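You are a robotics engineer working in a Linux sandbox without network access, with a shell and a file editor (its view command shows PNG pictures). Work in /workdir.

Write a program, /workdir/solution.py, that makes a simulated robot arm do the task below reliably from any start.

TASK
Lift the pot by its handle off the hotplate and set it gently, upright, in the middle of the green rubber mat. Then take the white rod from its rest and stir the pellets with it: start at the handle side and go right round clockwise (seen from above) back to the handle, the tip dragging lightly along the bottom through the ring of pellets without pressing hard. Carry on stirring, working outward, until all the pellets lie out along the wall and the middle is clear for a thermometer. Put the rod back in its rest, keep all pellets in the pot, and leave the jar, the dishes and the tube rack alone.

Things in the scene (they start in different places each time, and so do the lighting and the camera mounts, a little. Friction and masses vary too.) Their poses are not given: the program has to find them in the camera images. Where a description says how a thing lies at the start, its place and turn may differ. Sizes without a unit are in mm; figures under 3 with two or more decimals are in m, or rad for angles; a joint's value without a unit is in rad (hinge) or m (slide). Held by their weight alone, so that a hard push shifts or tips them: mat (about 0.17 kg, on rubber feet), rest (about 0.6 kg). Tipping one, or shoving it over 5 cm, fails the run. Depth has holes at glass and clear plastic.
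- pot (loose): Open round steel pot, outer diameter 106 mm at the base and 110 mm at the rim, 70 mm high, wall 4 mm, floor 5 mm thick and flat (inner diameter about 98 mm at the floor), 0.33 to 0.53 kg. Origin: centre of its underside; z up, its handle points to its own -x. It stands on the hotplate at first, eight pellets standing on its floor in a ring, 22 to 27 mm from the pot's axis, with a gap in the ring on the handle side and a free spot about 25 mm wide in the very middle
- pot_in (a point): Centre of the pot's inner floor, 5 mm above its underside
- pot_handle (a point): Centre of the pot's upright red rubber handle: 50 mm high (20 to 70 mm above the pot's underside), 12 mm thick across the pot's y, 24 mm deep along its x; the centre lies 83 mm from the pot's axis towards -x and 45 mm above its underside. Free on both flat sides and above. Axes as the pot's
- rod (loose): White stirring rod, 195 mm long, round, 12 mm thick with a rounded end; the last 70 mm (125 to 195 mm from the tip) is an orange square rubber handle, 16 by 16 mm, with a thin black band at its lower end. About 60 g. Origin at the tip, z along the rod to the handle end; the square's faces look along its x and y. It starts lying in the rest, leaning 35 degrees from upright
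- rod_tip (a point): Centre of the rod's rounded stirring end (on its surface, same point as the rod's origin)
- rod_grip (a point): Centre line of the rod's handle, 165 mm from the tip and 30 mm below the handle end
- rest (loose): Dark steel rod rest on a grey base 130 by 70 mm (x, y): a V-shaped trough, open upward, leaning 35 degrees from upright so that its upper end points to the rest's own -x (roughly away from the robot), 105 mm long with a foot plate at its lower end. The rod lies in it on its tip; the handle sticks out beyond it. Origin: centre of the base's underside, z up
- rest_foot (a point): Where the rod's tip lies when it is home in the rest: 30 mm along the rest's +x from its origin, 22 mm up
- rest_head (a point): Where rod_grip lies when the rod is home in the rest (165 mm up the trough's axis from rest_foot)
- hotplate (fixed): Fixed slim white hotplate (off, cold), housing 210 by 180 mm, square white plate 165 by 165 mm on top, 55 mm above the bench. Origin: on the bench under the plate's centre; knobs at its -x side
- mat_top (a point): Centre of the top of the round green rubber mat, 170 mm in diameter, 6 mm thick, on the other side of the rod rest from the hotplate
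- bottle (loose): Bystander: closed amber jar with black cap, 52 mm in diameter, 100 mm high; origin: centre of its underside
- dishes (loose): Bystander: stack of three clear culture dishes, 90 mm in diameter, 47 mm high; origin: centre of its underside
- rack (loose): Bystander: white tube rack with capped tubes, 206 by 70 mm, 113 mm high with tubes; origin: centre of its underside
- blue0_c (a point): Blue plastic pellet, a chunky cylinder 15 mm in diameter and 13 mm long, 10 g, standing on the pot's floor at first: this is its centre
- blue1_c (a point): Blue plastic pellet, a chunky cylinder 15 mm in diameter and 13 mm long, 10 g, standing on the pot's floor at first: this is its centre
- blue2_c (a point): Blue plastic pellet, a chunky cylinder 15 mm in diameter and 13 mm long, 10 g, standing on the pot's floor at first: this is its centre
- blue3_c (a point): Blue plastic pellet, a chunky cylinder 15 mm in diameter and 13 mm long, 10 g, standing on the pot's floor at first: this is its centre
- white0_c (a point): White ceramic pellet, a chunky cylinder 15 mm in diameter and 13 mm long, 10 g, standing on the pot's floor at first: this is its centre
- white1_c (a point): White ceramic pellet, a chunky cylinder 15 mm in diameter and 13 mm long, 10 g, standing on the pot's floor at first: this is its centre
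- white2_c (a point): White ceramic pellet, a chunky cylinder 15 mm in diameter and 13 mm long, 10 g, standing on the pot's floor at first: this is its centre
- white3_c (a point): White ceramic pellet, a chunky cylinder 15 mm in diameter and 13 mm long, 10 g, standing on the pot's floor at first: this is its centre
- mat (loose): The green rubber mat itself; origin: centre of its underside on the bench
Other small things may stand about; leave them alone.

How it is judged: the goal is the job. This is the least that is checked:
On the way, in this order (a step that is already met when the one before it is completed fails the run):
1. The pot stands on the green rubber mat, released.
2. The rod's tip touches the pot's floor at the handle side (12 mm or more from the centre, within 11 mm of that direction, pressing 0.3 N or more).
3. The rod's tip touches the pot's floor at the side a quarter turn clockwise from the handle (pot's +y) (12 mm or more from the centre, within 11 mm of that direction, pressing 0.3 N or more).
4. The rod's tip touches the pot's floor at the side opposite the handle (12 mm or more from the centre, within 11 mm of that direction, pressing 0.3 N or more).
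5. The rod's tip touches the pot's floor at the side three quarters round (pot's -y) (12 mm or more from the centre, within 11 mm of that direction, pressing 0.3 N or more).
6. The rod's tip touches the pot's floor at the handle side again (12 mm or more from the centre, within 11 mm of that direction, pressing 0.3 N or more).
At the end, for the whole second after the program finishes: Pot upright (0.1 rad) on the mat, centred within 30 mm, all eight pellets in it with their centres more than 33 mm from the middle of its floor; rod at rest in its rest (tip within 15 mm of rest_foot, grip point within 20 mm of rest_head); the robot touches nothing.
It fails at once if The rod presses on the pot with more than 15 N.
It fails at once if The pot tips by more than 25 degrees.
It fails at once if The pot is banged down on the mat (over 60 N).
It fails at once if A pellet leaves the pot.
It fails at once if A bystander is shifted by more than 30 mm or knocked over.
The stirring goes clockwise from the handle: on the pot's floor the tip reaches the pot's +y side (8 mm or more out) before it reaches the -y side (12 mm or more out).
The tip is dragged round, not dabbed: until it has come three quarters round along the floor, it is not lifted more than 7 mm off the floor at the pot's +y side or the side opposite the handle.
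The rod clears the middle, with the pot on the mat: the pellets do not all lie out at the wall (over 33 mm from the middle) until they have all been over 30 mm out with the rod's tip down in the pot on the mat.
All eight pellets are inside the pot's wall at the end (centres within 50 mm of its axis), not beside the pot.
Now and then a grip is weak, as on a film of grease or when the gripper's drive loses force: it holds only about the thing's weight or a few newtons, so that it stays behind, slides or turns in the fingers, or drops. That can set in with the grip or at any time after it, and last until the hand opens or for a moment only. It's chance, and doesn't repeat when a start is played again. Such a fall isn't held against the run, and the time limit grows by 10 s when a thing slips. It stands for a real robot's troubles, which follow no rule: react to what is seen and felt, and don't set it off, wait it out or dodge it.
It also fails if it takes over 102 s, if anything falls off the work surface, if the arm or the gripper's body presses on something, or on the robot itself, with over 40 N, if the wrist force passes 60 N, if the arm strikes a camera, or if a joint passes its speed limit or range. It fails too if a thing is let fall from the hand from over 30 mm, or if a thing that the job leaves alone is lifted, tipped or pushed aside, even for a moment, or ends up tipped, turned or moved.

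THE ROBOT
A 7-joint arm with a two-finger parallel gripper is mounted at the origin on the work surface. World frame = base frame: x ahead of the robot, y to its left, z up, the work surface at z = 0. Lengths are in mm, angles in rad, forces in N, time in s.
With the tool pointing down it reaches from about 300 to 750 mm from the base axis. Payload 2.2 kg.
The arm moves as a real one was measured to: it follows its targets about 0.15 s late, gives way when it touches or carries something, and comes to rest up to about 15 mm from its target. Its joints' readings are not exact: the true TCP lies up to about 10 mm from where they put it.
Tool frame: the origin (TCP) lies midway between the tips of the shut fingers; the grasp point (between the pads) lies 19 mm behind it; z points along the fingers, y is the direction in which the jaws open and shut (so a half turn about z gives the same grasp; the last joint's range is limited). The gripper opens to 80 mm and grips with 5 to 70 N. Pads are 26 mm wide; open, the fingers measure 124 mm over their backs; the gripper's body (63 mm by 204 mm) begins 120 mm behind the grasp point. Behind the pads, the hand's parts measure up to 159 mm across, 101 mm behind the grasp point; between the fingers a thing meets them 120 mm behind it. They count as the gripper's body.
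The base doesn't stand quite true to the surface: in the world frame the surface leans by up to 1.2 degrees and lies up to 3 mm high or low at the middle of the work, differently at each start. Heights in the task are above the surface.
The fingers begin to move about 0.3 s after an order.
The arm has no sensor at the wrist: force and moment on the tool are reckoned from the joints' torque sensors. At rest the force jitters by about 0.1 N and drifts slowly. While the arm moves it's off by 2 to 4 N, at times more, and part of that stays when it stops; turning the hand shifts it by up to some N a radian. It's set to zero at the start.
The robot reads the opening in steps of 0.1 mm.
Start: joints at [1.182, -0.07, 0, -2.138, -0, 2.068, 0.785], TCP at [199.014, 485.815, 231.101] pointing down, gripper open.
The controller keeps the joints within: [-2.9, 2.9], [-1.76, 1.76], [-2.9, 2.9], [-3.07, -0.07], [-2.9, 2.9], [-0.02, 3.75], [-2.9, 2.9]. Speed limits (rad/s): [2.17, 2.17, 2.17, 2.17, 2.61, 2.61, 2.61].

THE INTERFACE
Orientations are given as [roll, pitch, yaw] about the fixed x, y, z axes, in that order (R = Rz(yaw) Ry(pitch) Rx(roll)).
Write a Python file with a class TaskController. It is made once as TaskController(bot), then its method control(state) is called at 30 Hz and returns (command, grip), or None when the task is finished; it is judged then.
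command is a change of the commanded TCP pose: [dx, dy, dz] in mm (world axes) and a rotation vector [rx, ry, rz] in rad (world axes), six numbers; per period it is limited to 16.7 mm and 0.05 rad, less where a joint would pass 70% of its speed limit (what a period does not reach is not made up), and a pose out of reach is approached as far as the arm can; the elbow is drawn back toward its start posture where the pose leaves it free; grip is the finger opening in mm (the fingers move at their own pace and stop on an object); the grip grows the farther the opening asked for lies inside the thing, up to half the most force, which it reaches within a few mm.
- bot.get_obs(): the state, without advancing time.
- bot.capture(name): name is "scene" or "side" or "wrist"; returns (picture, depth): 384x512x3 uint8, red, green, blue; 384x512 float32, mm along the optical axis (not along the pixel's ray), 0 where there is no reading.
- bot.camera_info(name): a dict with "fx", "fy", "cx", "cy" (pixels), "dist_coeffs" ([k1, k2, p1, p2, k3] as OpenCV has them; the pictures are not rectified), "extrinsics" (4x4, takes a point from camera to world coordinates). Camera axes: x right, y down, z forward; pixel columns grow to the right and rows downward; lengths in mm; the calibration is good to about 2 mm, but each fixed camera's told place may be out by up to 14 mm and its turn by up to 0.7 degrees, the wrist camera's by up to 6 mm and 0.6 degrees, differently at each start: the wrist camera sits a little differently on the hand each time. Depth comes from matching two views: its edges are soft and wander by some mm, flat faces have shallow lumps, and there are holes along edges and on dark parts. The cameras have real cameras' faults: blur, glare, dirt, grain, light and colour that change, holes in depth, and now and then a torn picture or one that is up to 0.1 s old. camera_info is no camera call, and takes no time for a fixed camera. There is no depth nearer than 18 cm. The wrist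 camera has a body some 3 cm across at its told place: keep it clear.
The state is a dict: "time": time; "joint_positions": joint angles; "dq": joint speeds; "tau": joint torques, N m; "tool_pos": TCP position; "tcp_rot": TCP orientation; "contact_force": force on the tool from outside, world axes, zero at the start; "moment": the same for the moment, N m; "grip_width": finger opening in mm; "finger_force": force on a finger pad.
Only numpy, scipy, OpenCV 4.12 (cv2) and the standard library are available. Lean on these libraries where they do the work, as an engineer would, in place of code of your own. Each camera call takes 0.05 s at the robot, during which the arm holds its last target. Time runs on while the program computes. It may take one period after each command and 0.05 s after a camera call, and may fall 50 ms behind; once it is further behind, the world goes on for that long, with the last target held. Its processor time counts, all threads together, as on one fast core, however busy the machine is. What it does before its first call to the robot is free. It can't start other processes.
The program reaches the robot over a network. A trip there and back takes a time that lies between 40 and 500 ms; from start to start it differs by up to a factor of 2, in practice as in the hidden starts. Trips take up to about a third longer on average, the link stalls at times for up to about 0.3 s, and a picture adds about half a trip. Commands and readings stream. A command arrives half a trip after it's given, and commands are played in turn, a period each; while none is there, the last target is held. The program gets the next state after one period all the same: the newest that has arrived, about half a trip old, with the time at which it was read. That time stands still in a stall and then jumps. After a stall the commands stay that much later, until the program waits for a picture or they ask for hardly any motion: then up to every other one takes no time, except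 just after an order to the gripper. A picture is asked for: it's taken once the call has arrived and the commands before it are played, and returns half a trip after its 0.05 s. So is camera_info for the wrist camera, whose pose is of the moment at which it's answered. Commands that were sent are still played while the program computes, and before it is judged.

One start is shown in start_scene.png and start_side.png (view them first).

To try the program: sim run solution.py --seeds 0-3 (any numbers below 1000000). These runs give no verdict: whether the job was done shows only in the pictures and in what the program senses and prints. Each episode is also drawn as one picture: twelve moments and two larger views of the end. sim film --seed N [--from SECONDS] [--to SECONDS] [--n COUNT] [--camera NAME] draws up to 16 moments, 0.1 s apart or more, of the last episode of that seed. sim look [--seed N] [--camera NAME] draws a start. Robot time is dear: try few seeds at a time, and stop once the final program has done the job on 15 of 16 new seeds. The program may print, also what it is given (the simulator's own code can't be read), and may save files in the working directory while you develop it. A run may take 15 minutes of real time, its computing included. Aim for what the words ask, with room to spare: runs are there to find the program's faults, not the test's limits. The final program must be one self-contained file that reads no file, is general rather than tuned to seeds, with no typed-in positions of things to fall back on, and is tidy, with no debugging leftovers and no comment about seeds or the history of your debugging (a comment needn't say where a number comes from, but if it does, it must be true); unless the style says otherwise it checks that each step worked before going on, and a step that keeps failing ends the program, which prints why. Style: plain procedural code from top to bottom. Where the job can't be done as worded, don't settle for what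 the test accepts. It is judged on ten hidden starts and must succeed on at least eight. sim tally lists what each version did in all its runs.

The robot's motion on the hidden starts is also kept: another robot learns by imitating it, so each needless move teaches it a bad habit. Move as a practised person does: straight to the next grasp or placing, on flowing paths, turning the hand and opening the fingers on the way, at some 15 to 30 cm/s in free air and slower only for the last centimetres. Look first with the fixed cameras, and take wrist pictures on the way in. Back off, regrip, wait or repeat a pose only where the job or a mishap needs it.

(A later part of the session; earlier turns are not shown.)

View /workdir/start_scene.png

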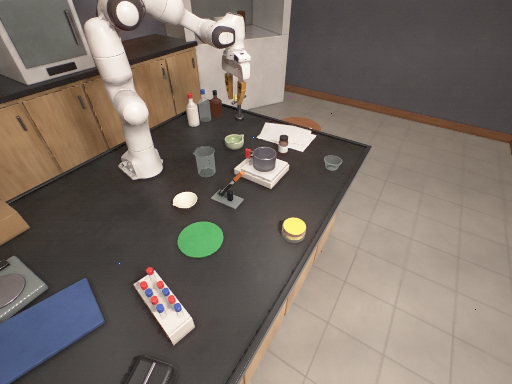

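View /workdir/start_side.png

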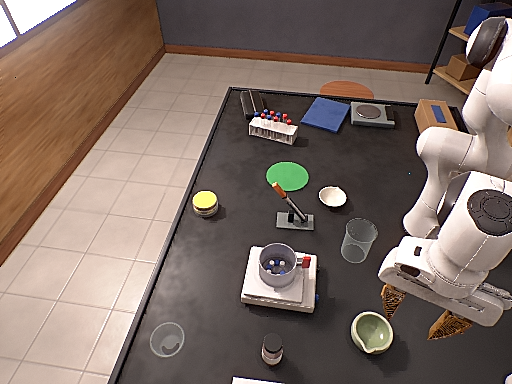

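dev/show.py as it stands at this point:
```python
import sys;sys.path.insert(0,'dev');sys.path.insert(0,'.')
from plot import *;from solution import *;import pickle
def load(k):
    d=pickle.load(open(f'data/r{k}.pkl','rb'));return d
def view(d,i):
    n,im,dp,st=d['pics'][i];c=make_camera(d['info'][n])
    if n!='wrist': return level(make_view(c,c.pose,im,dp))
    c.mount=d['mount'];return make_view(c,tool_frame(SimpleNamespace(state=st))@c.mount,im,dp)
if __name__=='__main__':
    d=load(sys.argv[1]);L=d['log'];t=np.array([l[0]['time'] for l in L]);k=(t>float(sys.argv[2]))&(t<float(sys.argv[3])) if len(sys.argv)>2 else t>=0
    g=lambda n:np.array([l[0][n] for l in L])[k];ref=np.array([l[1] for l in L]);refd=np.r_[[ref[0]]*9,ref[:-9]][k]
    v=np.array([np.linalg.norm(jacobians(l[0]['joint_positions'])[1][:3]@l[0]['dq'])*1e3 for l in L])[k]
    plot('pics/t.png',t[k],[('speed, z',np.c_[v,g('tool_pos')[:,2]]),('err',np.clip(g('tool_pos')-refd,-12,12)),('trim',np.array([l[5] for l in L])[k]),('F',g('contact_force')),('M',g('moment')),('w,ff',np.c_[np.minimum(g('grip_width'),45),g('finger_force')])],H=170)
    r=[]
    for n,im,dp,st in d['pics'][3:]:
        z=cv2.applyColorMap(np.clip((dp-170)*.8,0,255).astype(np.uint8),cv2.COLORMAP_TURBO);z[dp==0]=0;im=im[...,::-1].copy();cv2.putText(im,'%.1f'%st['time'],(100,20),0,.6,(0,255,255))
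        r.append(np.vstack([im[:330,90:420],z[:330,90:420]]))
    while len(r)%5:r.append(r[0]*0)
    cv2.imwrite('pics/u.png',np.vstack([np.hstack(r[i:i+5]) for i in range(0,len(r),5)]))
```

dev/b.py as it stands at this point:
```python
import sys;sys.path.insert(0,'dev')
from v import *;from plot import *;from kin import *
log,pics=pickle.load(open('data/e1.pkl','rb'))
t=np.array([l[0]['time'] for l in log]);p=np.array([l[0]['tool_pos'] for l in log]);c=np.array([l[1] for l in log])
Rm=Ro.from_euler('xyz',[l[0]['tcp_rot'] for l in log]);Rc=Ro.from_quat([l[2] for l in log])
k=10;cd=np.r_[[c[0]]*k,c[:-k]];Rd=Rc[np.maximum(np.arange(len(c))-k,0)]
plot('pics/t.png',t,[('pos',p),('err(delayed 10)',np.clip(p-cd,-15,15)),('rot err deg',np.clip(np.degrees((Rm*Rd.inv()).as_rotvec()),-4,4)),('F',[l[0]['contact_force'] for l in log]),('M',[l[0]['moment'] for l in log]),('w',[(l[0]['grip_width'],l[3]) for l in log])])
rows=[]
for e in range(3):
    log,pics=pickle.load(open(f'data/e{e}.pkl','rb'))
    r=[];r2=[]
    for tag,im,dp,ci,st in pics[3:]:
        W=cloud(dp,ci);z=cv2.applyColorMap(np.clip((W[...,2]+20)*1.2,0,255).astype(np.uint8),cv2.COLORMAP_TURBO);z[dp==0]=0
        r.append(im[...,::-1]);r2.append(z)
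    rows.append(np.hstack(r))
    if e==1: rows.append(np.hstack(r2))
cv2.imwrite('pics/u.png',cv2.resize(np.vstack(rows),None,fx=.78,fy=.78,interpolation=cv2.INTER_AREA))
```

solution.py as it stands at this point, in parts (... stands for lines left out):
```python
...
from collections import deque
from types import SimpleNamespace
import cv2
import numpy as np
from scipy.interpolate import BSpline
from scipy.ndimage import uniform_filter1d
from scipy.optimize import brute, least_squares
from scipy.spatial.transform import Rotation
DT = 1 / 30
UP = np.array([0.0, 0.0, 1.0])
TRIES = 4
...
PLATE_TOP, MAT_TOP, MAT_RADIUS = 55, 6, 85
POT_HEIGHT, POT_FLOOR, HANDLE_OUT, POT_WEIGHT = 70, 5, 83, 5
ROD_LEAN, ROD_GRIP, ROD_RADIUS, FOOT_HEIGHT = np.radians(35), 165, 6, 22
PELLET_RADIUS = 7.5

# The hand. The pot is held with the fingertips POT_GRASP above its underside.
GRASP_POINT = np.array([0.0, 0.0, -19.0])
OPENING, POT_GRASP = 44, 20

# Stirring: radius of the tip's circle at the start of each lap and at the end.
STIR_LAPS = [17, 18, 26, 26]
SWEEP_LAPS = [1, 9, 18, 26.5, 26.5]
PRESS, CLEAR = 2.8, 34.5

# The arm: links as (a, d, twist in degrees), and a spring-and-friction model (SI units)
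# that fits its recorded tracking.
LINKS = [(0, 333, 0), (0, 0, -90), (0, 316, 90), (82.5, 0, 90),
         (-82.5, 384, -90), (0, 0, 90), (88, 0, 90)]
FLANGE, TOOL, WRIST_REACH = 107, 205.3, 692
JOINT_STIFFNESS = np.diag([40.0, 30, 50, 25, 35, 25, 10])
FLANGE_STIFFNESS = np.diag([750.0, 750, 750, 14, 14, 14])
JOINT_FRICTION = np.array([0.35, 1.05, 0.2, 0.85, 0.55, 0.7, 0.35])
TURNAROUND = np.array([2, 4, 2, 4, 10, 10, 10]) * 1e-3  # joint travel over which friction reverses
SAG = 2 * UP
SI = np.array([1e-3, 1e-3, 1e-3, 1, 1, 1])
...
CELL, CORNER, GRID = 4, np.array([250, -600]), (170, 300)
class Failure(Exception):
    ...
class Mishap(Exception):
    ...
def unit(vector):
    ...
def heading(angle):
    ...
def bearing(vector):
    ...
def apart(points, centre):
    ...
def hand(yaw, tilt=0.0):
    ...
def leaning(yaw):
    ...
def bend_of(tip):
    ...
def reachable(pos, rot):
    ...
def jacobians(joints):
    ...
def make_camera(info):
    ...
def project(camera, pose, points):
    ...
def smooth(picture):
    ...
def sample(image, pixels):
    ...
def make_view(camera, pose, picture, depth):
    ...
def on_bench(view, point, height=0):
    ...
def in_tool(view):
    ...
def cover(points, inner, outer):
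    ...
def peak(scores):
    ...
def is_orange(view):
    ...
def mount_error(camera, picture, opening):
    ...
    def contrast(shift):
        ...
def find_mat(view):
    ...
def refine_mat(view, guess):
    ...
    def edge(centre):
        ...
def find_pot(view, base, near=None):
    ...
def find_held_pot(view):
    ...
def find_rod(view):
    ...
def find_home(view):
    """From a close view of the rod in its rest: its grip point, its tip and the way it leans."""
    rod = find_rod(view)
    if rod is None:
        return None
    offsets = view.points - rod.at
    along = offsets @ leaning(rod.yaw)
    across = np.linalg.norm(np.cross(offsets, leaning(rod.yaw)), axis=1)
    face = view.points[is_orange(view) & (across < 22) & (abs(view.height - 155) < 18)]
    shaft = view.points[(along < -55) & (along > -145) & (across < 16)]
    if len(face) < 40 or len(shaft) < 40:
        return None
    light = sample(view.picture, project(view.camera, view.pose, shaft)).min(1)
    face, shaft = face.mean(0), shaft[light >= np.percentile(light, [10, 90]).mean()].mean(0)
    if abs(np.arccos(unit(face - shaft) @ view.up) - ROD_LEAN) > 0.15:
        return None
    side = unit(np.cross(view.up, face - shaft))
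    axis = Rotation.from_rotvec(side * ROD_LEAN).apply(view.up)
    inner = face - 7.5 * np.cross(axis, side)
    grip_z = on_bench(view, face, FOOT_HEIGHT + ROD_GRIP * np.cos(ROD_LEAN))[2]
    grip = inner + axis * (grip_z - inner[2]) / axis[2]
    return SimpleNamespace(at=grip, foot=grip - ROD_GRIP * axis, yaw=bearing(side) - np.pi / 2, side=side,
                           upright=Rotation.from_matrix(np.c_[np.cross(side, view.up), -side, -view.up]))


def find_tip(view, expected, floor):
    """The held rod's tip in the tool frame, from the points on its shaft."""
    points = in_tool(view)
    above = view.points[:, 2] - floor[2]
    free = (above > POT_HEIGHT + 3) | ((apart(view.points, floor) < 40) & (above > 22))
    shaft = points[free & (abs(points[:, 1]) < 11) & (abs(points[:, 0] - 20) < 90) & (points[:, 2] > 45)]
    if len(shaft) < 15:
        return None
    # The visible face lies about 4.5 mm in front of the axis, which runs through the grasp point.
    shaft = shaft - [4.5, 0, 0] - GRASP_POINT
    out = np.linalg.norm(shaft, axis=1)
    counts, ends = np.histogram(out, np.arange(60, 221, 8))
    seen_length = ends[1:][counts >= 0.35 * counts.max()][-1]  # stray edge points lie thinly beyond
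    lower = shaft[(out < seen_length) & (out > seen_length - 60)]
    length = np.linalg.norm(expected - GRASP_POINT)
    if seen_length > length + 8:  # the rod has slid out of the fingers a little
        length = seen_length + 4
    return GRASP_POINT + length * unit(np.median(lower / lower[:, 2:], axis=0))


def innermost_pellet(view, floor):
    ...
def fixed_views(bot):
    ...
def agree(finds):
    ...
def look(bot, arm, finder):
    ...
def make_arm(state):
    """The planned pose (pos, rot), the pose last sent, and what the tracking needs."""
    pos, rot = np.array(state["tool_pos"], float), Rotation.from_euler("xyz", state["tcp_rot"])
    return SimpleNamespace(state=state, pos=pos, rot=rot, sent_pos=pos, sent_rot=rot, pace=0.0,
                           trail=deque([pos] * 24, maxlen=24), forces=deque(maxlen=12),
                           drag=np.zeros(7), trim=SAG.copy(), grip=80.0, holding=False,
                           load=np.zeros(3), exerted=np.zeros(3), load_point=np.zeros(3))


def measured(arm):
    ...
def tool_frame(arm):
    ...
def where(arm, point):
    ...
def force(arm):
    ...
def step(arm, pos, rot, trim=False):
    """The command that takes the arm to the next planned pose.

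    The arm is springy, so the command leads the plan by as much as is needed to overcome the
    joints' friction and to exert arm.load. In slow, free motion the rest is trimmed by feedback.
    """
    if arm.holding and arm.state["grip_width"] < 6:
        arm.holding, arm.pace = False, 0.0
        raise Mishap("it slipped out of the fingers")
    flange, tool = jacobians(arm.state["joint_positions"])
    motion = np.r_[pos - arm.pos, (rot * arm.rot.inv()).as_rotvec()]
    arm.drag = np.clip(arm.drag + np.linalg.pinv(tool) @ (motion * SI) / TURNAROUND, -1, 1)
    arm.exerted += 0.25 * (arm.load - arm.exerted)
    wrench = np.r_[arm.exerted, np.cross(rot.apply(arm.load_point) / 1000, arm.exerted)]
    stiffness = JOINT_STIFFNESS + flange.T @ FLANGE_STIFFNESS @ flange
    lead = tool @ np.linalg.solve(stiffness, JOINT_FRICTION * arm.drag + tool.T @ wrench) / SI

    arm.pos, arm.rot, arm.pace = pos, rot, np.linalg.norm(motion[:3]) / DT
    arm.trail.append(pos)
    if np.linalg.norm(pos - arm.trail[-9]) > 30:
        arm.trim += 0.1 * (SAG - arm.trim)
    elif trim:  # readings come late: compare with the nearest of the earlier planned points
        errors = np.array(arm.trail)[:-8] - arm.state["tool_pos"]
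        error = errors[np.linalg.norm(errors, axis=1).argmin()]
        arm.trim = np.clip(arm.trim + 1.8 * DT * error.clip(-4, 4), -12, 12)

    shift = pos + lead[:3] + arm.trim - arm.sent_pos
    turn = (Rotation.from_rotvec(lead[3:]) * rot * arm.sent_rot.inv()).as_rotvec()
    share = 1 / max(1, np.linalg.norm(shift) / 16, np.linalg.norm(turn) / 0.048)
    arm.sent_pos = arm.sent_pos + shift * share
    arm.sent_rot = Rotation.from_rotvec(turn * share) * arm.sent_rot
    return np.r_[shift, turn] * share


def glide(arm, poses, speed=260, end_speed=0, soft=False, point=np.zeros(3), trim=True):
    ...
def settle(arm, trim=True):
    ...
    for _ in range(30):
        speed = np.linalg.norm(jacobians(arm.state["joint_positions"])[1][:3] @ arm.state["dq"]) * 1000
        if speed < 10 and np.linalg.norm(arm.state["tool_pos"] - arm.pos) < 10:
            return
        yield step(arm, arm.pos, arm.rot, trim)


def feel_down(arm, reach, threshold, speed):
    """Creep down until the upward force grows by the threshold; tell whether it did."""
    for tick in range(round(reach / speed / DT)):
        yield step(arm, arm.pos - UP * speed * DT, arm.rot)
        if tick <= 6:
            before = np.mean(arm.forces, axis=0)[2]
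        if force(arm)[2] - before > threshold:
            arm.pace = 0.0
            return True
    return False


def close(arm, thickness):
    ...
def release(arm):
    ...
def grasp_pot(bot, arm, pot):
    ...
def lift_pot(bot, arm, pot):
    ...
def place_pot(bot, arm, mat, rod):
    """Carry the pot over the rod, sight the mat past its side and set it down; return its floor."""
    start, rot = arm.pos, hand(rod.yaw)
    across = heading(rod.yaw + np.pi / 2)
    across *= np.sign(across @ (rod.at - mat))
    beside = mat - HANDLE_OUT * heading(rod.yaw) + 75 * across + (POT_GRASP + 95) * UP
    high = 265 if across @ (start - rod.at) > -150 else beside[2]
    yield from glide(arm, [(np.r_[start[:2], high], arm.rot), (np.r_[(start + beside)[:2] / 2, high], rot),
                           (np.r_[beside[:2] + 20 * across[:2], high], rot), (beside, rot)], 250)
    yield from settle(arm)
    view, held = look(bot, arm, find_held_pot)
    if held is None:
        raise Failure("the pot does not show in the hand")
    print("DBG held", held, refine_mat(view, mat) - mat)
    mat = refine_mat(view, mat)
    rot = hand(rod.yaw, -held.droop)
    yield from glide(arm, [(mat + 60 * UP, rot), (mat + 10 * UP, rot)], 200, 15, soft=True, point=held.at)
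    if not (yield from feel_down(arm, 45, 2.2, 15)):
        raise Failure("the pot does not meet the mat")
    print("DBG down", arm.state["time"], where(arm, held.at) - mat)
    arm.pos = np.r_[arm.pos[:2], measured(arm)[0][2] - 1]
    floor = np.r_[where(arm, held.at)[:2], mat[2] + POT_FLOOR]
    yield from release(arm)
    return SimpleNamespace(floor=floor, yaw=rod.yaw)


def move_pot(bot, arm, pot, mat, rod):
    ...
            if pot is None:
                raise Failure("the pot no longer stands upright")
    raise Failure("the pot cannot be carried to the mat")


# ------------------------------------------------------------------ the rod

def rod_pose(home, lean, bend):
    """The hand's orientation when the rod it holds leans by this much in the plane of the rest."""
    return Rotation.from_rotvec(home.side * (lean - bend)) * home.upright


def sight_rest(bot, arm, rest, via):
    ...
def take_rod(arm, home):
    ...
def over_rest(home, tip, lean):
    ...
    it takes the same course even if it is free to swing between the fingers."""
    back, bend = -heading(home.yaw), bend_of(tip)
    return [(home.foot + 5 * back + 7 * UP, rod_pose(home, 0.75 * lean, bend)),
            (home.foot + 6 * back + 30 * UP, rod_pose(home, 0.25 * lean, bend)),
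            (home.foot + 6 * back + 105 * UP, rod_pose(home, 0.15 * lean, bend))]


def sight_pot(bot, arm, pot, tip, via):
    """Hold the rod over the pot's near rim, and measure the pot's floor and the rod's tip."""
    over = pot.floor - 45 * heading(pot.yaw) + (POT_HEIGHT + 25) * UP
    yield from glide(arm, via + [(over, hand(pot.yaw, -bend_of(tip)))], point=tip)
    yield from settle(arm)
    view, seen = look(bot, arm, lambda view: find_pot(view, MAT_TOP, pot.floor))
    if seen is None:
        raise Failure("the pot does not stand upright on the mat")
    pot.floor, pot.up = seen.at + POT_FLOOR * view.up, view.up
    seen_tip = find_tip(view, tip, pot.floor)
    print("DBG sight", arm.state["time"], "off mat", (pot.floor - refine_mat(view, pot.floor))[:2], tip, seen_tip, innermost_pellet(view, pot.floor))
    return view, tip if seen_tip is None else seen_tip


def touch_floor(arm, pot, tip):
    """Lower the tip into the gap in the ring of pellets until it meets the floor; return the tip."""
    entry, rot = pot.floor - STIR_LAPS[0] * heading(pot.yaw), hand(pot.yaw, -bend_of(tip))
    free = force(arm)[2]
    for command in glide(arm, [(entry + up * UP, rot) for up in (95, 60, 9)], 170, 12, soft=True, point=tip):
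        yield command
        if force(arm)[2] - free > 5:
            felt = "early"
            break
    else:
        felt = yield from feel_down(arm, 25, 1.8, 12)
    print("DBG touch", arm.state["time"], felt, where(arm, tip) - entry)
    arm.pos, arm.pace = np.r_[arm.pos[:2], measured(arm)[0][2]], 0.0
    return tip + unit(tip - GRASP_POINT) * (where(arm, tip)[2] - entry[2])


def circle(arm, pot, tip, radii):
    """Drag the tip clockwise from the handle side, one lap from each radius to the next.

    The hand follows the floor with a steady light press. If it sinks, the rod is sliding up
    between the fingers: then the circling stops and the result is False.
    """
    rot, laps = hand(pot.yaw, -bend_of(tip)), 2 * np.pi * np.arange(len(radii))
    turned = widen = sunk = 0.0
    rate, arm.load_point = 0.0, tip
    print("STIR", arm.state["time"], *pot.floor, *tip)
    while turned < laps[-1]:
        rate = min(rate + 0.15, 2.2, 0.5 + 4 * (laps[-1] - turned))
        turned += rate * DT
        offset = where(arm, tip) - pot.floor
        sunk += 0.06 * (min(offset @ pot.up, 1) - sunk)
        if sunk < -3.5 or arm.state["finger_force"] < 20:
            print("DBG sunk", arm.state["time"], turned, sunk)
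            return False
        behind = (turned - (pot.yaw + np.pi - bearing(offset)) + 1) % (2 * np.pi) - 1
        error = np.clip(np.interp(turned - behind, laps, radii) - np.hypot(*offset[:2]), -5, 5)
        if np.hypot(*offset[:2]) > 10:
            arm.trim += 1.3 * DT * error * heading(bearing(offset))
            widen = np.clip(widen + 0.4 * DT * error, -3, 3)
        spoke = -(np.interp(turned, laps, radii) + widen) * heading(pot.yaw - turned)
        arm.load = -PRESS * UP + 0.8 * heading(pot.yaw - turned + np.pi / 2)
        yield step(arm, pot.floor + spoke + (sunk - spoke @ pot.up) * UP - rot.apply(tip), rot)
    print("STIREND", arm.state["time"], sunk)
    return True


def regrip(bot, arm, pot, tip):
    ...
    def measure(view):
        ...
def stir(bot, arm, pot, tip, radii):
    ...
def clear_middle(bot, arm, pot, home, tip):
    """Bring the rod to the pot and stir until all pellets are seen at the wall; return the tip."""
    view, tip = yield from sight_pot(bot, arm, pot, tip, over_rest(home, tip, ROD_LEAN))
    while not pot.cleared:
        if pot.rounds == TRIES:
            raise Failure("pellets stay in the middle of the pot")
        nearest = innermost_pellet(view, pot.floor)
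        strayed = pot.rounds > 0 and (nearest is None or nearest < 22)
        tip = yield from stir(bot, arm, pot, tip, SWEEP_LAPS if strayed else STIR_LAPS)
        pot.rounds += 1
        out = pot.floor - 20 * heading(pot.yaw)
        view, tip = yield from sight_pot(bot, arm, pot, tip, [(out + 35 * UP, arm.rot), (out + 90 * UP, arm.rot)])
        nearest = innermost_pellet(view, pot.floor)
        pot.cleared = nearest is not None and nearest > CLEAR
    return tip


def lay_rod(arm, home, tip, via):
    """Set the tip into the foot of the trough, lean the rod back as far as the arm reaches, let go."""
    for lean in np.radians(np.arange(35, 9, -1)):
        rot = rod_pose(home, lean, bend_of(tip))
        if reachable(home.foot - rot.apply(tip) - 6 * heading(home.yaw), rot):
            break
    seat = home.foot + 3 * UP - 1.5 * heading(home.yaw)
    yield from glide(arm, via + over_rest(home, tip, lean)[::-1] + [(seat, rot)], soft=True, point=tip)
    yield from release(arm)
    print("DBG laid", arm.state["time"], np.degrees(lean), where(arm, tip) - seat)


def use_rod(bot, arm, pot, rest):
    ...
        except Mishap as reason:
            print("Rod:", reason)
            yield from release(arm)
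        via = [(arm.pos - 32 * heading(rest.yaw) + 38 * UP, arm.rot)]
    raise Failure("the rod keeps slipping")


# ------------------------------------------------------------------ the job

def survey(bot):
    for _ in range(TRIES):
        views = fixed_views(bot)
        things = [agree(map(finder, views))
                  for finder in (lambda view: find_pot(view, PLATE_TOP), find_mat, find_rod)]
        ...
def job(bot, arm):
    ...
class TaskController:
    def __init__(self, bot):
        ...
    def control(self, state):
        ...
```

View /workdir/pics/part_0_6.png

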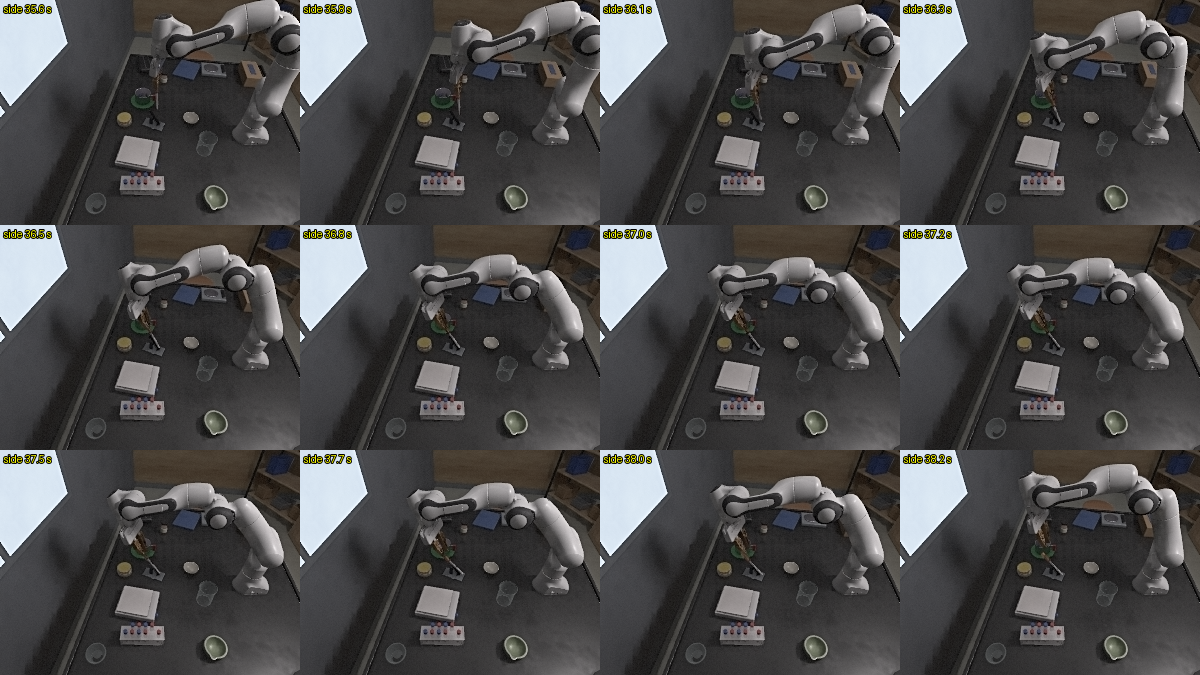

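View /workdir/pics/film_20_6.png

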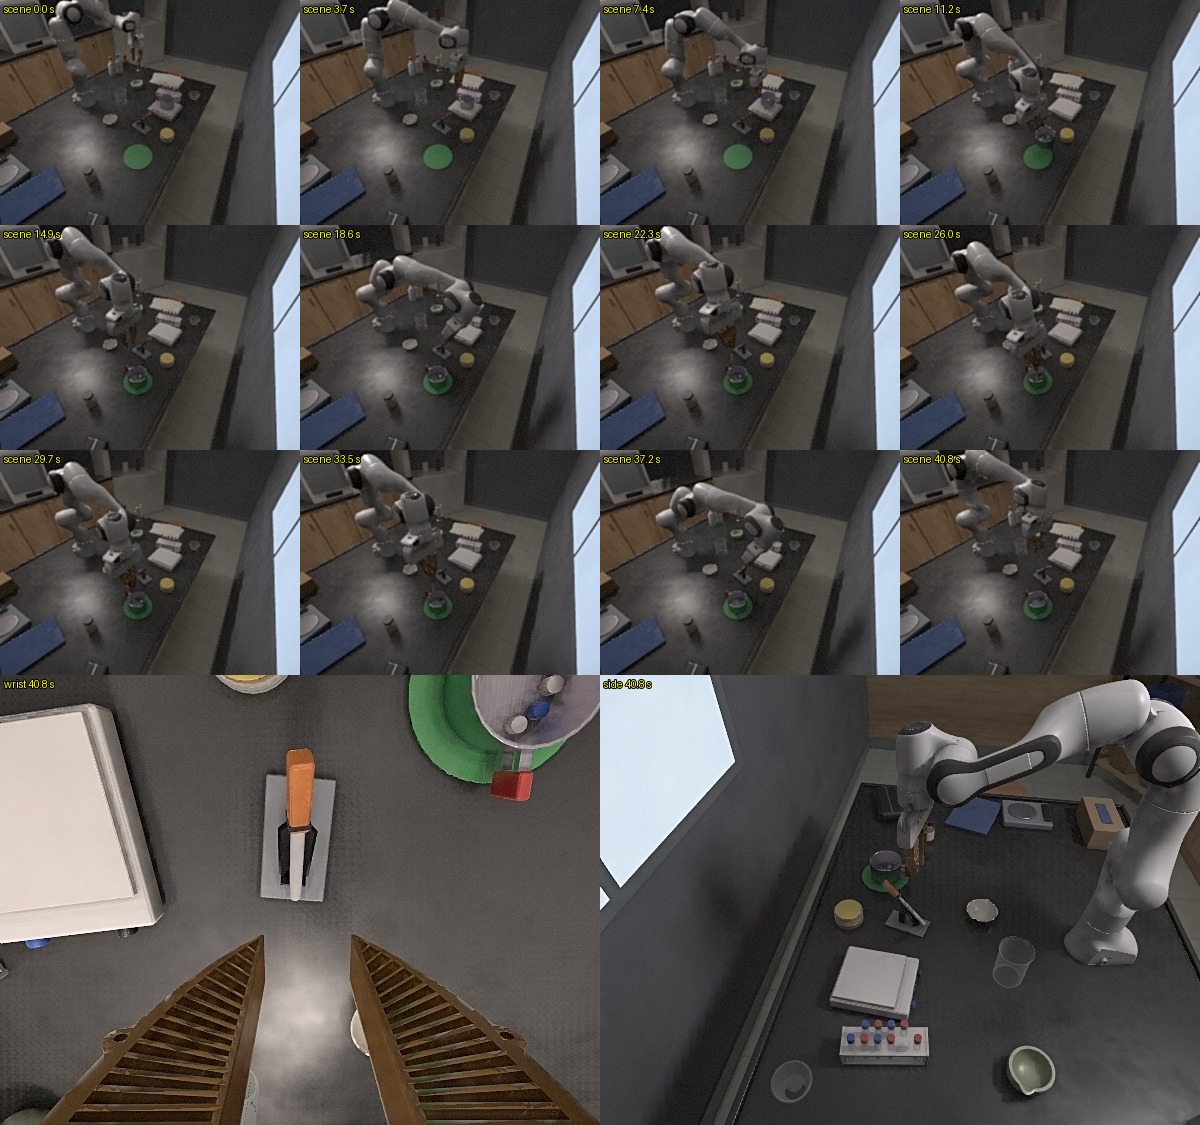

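```bash
cd /workdir; cat > dev/m.py <<'E'
import sys;sys.path.insert(0,'dev')
from show import *
np.set_printoptions(precision=1,suppress=True,linewidth=170)
ims=[]
for k in sys.argv[1:]:
    d=load(k);L=d['log'];idx=[i for i,p in enumerate(d['pics']) if 12.5<p[3]['grip_width']<20 and p[3]['tool_pos'][2]>230]
    v0=view(d,idx[0]);v=view(d,idx[-1]);f0=find_pot(v0,6).at+5*v0.up;f=find_pot(v,6).at+5*v.up;tip=find_tip(v0,np.array([-25,0,148.]),f0)
    t=np.array([l[0]['time'] for l in L]);p=np.array([l[0]['tool_pos'] for l in L]);R=Rotation.from_euler('xyz',[l[0]['tcp_rot'] for l in L]);T=p+R.apply(tip)-f0
    F=np.array([l[0]['contact_force'] for l in L]);w=np.array([l[0]['grip_width'] for l in L])
    s=(t>d['pics'][idx[0]][3]['time'])&(t<d['pics'][idx[-1]][3]['time']);on=s&(T[:,2]<np.median(T[s,2])+1.5);air=s&(T[:,2]>8)&(T[:,2]<25)&(t<t[on][0])
    xs,ys=np.meshgrid(np.arange(55,-55,-.25),np.arange(55,-55,-.25),indexing='ij');X=np.dstack([xs,ys,0*xs+13])+f
    im=cv2.remap(d['pics'][idx[-1]][1][...,::-1].copy(),project(v.camera,v.pose,X).reshape(440,440,2).astype(np.float32),None,2)
    cv2.circle(im,(220,220),102,(0,255,255));cv2.circle(im,(220,220),48,(0,255,255));cv2.polylines(im,[(T[on][:,[1,0]]*-4+220).astype(np.int32)],0,(0,0,255));cv2.putText(im,k,(5,20),0,.7,(0,0,255),2);ims.append(im)
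    h=find_home(view(d,idx[0]-1));top=h.at+30*leaning(h.yaw);c=w<12;P=(p+R.apply([83,0,20]))[c];H=(p+R.apply([-13,0,0]))[c]
    cl=np.hypot((apart(P,top)-55).clip(0),(P[:,2]-top[2]).clip(0)).min()-8
    fz=uniform_filter1d(F[on,2],5)-F[air,2].mean()
    print(k,'press',np.percentile(fz,[1,10,50,90,100]),'lat',np.linalg.norm(F[on,:2]-F[air,:2].mean(0),axis=1).max().round(1),'pot moved',(f-f0)[:2],'carry clearance',round(cl),'inner',round(innermost_pellet(v,f) or 0,1))
while len(ims)%4:ims.append(ims[0]*0)
cv2.imwrite('pics/t.png',np.vstack([np.hstack(ims[i:i+4]) for i in range(0,len(ims),4)]))
E
python3 dev/m.py 5 6 7 8
```

View /workdir/pics/t.png

```text
5 press [-0.7  0.2  1.3  2.6  4.3] lat 3.0 pot moved [-0.5 -0.1] carry clearance 50 inner 35.2
6 press [0.8 2.2 2.9 3.8 4.4] lat 3.6 pot moved [-0.5 -1.2] carry clearance 26 inner 36.1
7 press [0.6 0.9 1.7 2.9 3.6] lat 3.5 pot moved [-0.2  0.3] carry clearance 57 inner 37.9
8 press [0.7 4.  4.9 5.7 6.8] lat 3.5 pot moved [ 0.  -0.3] carry clearance 50 inner 37.3
```

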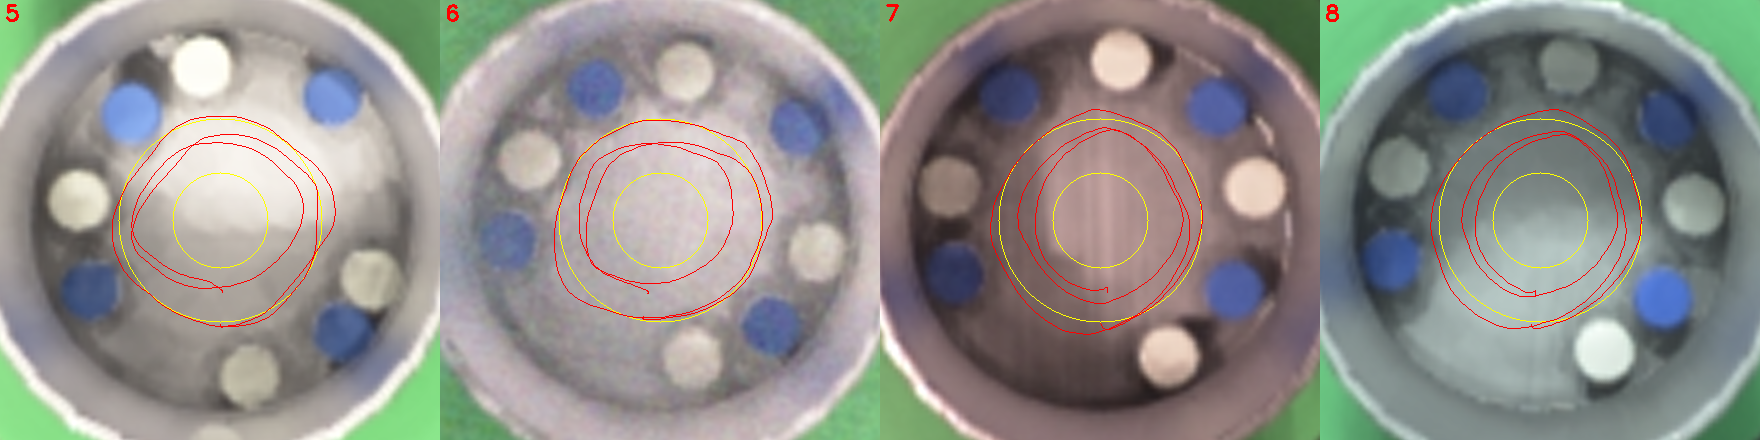

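```bash
cd /workdir; python3 - <<'E'
s=open('solution.py').read()
def between(a,b,new):
    global s
    i=s.index(a);j=s.index(b,i);s=s[:i]+new+s[j:]
def rep(a,b):
    global s
    assert a in s,a
    s=s.replace(a,b)
rep("STIR_LAPS = [17, 18, 26, 26]","STIR_LAPS = [16.5, 17.5, 27, 27]")
rep("[1, 9, 18, 26.5, 26.5]","[1, 9, 18, 27, 27]")
rep("PRESS, CLEAR = 2.8, 34.5","PRESS, CLEAR = 3.0, 34.5")
between("    if np.linalg.norm(pos - arm.trail[-9]) > 30:","    shift = pos + lead",'''    travel = np.linalg.norm(pos - arm.trail[0])
    if travel > 30:
        arm.trim += 0.1 * (SAG - arm.trim)
    elif trim and travel < 3:
        arm.trim = np.clip(arm.trim + 1.8 * DT * (arm.trail[0] - arm.state["tool_pos"]).clip(-4, 4), -12, 12)

''')
rep("trail=deque([pos] * 24, maxlen=24)","trail=deque([pos], maxlen=11)")
rep("In slow, free motion the rest is trimmed by feedback.","What error is left at rest is trimmed by feedback.")
between("def feel_down","def close",'''def feel(arm, direction, reach, threshold, speed):
    """Creep along a direction until the force against it grows by the threshold; tell whether it did."""
    for tick in range(round(reach / speed / DT)):
        yield step(arm, arm.pos + direction * speed * DT, arm.rot)
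        if tick <= 6:
            arm.free_force = np.mean(arm.forces, axis=0)
        if (arm.free_force - force(arm)) @ direction > threshold:
            arm.pace = 0.0
            return True
    arm.pace = 0.0
    return False


''')
rep("feel_down(arm, 45","feel(arm, -UP, 45");rep("feel_down(arm, 25","feel(arm, -UP, 25")
rep("load_point=np.zeros(3))","load_point=np.zeros(3),\n                           free_force=np.zeros(3))")
rep("    free = force(arm)[2]\n","    arm.free_force = force(arm)\n")
rep("force(arm)[2] - free > 5","force(arm)[2] - arm.free_force[2] > 5")
rep("    rate, arm.load_point = 0.0, tip\n","    rate, felt, arm.load_point = 0.0, PRESS, tip\n")
rep("        arm.load = -PRESS * UP + 0.8 * heading(pot.yaw - turned + np.pi / 2)\n","""        felt += 0.04 * (force(arm)[2] - arm.free_force[2] - felt)
        press = PRESS + np.clip(PRESS - felt, -1.2, 1.5)
        arm.load = -press * UP + 0.8 * heading(pot.yaw - turned + np.pi / 2)
""")
rep("def find_tip(",'''def find_loose_rod(view, pot):
    """The rod in any pose: its grip point and its direction from the tip, if the shaft shows too."""
    red, green, blue = view.tint.T
    pot_handle = pot.floor - HANDLE_OUT * heading(pot.yaw)
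    orange = view.points[(red - green > 0.04) & (green - blue > 0.045) & (view.height < 195)
                         & (apart(view.points, pot_handle) > 14)]
    handle = orange[apart(orange, peak(cover(orange, 0, 30))[0]) < 45]
    if len(handle) < 150:
        return None
    cells = np.unique(np.round(handle / 2), axis=0) * 2
    middle = cells.mean(0)
    axis = np.linalg.svd(cells - middle, full_matrices=False)[2][0]
    offsets = view.points - middle
    along, across = offsets @ axis, np.linalg.norm(np.cross(offsets, axis), axis=1)
    beyond = (abs(along) > 45) & (abs(along) < 120) & (across < 18) & (view.height > 7)
    along, shaft = along[beyond], view.points[beyond]
    if len(shaft) < 40:
        return SimpleNamespace(at=middle, axis=None)
    light = sample(view.picture, project(view.camera, view.pose, shaft)).min(1)
    white = light >= np.percentile(light, [10, 90]).mean()
    shaft = shaft[white & (along * np.median(along[white]) > 0)]
    facing = unit(view.pose[:3, 3] - middle)
    facing = unit(facing - axis * (facing @ axis))
    inner = middle - 6.5 * facing
    axis = unit(inner - (shaft.mean(0) - 4.5 * facing))
    lower_end = inner + axis * np.percentile((cells - inner) @ axis, 2)
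    return SimpleNamespace(at=lower_end + 38 * axis, axis=axis)


def find_tip(''')
rep('''foot=grip - ROD_GRIP * axis, yaw=bearing(side) - np.pi / 2, side=side,
                           upright=Rotation.from_matrix(np.c_[np.cross(side, view.up), -side, -view.up]))''','''foot=grip - ROD_GRIP * axis, axis=axis, yaw=bearing(axis),
                           side=side, up=view.up)''')
rep("yaw=bearing(axis),","yaw=bearing(side) - np.pi / 2,")
between("def rod_pose","def sight_pot",'''def rod_pose(rod, lean, bend):
    """The hand's orientation that gives a held rod this lean, in the plane in which rod lies."""
    upright = Rotation.from_matrix(np.c_[np.cross(rod.side, rod.up), -rod.side, -rod.up])
    return Rotation.from_rotvec(rod.side * (lean - bend)) * upright


def sight_rest(bot, arm, rest, via, finder):
    """Go by way of some poses to where the wrist camera looks down on the rest, and look."""
    over = rest.at - 75 * heading(rest.yaw) + 72 * UP
    yield from glide(arm, via + [(over, hand(rest.yaw, 0.05))])
    yield from settle(arm)
    return look(bot, arm, finder)


def take_rod(arm, home):
    """Grasp the rod as nearly along its axis as the arm reaches; return its tip in the tool frame."""
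    for bend in np.radians(np.arange(8, 36)):
        rot = rod_pose(home, ROD_LEAN, bend)
        if reachable(home.at - rot.apply(GRASP_POINT), rot):
            break
    before = home.at - 32 * heading(home.yaw) + 38 * UP
    yield from glide(arm, [(before, rot), (home.at, rot)], 200, soft=True, point=GRASP_POINT)
    yield from close(arm, 16)
    pos, rot = measured(arm)
    print("DBG rod", arm.state["time"], np.degrees(bend), where(arm, GRASP_POINT) - home.at)
    return rot.inv().apply(home.foot - pos) * [1, 0, 1]


def over_rest(home, lean, bend):
    """Poses of the tip on the way out of the trough. The rod is stood up about its tip, so that
    it takes the same course even if it is free to swing between the fingers."""
    back = -heading(home.yaw)
    return [(home.foot + 14 * UP, rod_pose(home, 0.75 * lean, bend)),
            (home.foot + 2 * back + 35 * UP, rod_pose(home, 0.3 * lean, bend)),
            (home.foot + 4 * back + 110 * UP, rod_pose(home, 0.15 * lean, bend))]


''')
rep("over_rest(home, tip, ROD_LEAN)","over_rest(home, ROD_LEAN, bend_of(tip))")
between("def lay_rod","# ------------------------------------------------------------------ the job",'''def lay_rod(arm, home, tip, bend, via):
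    """Lean the rod into the trough as far as the arm reaches, feel for the foot plate and let go."""
    for lean in np.radians(np.arange(34, 9, -1)):
        rot = rod_pose(home, lean, bend)
        if reachable(home.foot - rot.apply(tip) - 8 * heading(home.yaw), rot):
            break
    near = home.foot + 7 * home.axis + 1.5 * np.cross(home.axis, home.side)
    yield from glide(arm, via + over_rest(home, lean, bend)[::-1] + [(near, rot)], 260, 12, soft=True, point=tip)
    felt = yield from feel(arm, -home.axis, 16, 2, 12)
    arm.pos = arm.pos + 3 * home.axis
    yield from release(arm)
    e = where(arm, tip) - home.foot
    print("DBG laid", arm.state["time"], felt, np.degrees(lean), np.array([e @ home.axis, e @ np.cross(home.axis, home.side), e @ home.side]))


def fetch_rod(bot, arm, pot, home, rod):
    """Pick up a rod that has fallen or lies askew, and lay it in the rest."""
    for _ in range(2):
        if rod is not None and rod.axis is not None:
            break
        over = (pot.floor if rod is None else rod.at) - 20 * heading(home.yaw)
        yield from glide(arm, [(np.r_[over[:2], 280], hand(home.yaw))])
        yield from settle(arm)
        _, rod = look(bot, arm, lambda view: find_loose_rod(view, pot))
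    if rod is None or rod.axis is None:
        raise Failure("the fallen rod cannot be found")
    print("DBG fetch", arm.state["time"], rod)
    rod.up, rod.side = home.up, unit(np.cross(home.up, rod.axis))
    lean, yaw = np.arccos(rod.axis @ home.up), bearing(rod.axis)
    bend = np.clip(lean - 0.3, 0.3, 1.2)
    rot = rod_pose(rod, lean, bend)
    bench = home.foot[2] - FOOT_HEIGHT - home.up[:2] @ (rod.at - home.foot)[:2]
    grasp = rod.at - rot.apply(GRASP_POINT) * min(1, (rod.at[2] - bench - 8) / 19)
    if not (bearing(rod.at) - 2 < yaw < 3 and reachable(grasp, rot)):
        raise Failure("the fallen rod lies where the hand cannot take it")
    above = grasp - 50 * rot.apply(UP)
    yield from glide(arm, [(np.r_[above[:2], 250], rot), (above, rot), (grasp, rot)], 220, soft=True)
    yield from close(arm, 17)
    pos, rot = measured(arm)
    tip = rot.inv().apply(rod.at - ROD_GRIP * rod.axis - pos) * [1, 0, 1]
    clear = home.foot[2] + 125
    up = np.r_[(rod.at - ROD_GRIP * rod.axis)[:2], clear]
    via = [(up, rot), (np.r_[(up + home.foot)[:2] / 2, clear], rod_pose(home, 0.3, bend))]
    yield from lay_rod(arm, home, tip, bend, via if apart(up, home.foot) > 30 else [])


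def lies_home(rod, home):
    return (rod is not None and rod.axis is not None and np.linalg.norm(rod.at - home.at) < 14
            and np.linalg.norm(rod.at - ROD_GRIP * rod.axis - home.foot) < 14)


def use_rod(bot, arm, pot, rest):
    """Stir and put the rod back; after each try, see where the rod lies and go on from there."""
    rise = [(arm.pos + 90 * UP, arm.rot), (np.r_[arm.pos[:2], rest.at[2] + 72], arm.rot)]
    _, home = yield from sight_rest(bot, arm, rest, rise, find_home)
    if home is None:
        raise Failure("the wrist camera does not show the rod in its rest")
    pot.rounds, pot.cleared, in_rest, rod = 0, False, True, None
    for _ in range(TRIES + 1):
        try:
            if in_rest:
                tip = yield from take_rod(arm, home)
                tip = yield from clear_middle(bot, arm, pot, home, tip)
                yield from lay_rod(arm, home, tip, bend_of(tip), [])
            else:
                yield from fetch_rod(bot, arm, pot, home, rod)
        except Mishap as reason:
            print("Rod:", reason)
            yield from release(arm)
        away = arm.pos - 30 * heading(home.yaw) + 45 * UP
        away[2] = max(away[2], home.at[2] + 30)
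        view, rod = yield from sight_rest(bot, arm, home, [(away, arm.rot)], lambda view: find_loose_rod(view, pot))
        in_rest = lies_home(rod, home)
        if rod and rod.axis is not None: print("DBG end", in_rest, rod.at - home.at, rod.at - ROD_GRIP * rod.axis - home.foot)
        if in_rest and pot.cleared:
            return
        if in_rest:
            home = find_home(view) or home
    raise Failure("the rod keeps slipping")


''')
rep("high = 265","high = 272")
open('solution.py','w').write(s)
E
cat > dev/n.py <<'E'
import sys;sys.path.insert(0,'dev')
from show import *
np.set_printoptions(precision=1,suppress=True,linewidth=170)
for k in range(9):
    d=load(k);idx=[i for i,p in enumerate(d['pics']) if p[3]['grip_width']>40 and p[3]['time']>13 and p[3]['tool_pos'][2]>200]
    h=find_home(view(d,idx[0]));pot=SimpleNamespace(floor=np.zeros(3),yaw=0)
    for i in (idx[0],idx[-1]):
        r=find_loose_rod(view(d,i),pot);print(k,lies_home(r,h),r and (r.at-h.at,r.at-165*r.axis-h.foot),end=' | ')
    print()
E
python3 dev/n.py
```

```text
0 True (array([ 5. , -0.6,  3.2]), array([-0.7,  0.9,  7.1])) | 0 True (array([ 7.7, -0.3,  2.5]), array([ 0.1, -3.7,  8.3])) | 
1 True (array([ 7.1, -1.1,  5.9]), array([ 1.2, -0.1, 10. ])) | 1 True (array([ 8.4, -1.2,  5.7]), array([ 1.4,  0.9, 10.8])) | 
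2 True (array([ 6.2, -0.7,  5.4]), array([0.7, 1. , 9.5])) | 2 True (array([8.1, 2.5, 3. ]), array([-0.5,  4.1,  9.5])) | 
3 True (array([ 5.2, -1. ,  4.9]), array([0.1, 0.9, 8.4])) | 3 True (array([-0.3,  2.1, -8.6]), array([-10.6,   2.8,  -1.4])) | 
Traceback (most recent call last):
  File "/workdir/dev/n.py", line 8, in <module>
    r=find_loose_rod(view(d,i),pot);print(k,lies_home(r,h),r and (r.at-h.at,r.at-165*r.axis-h.foot),end=' | ')
                                                                                 ~~~^~~~~~~
TypeError: unsupported operand type(s) for *: 'int' and 'NoneType'
```

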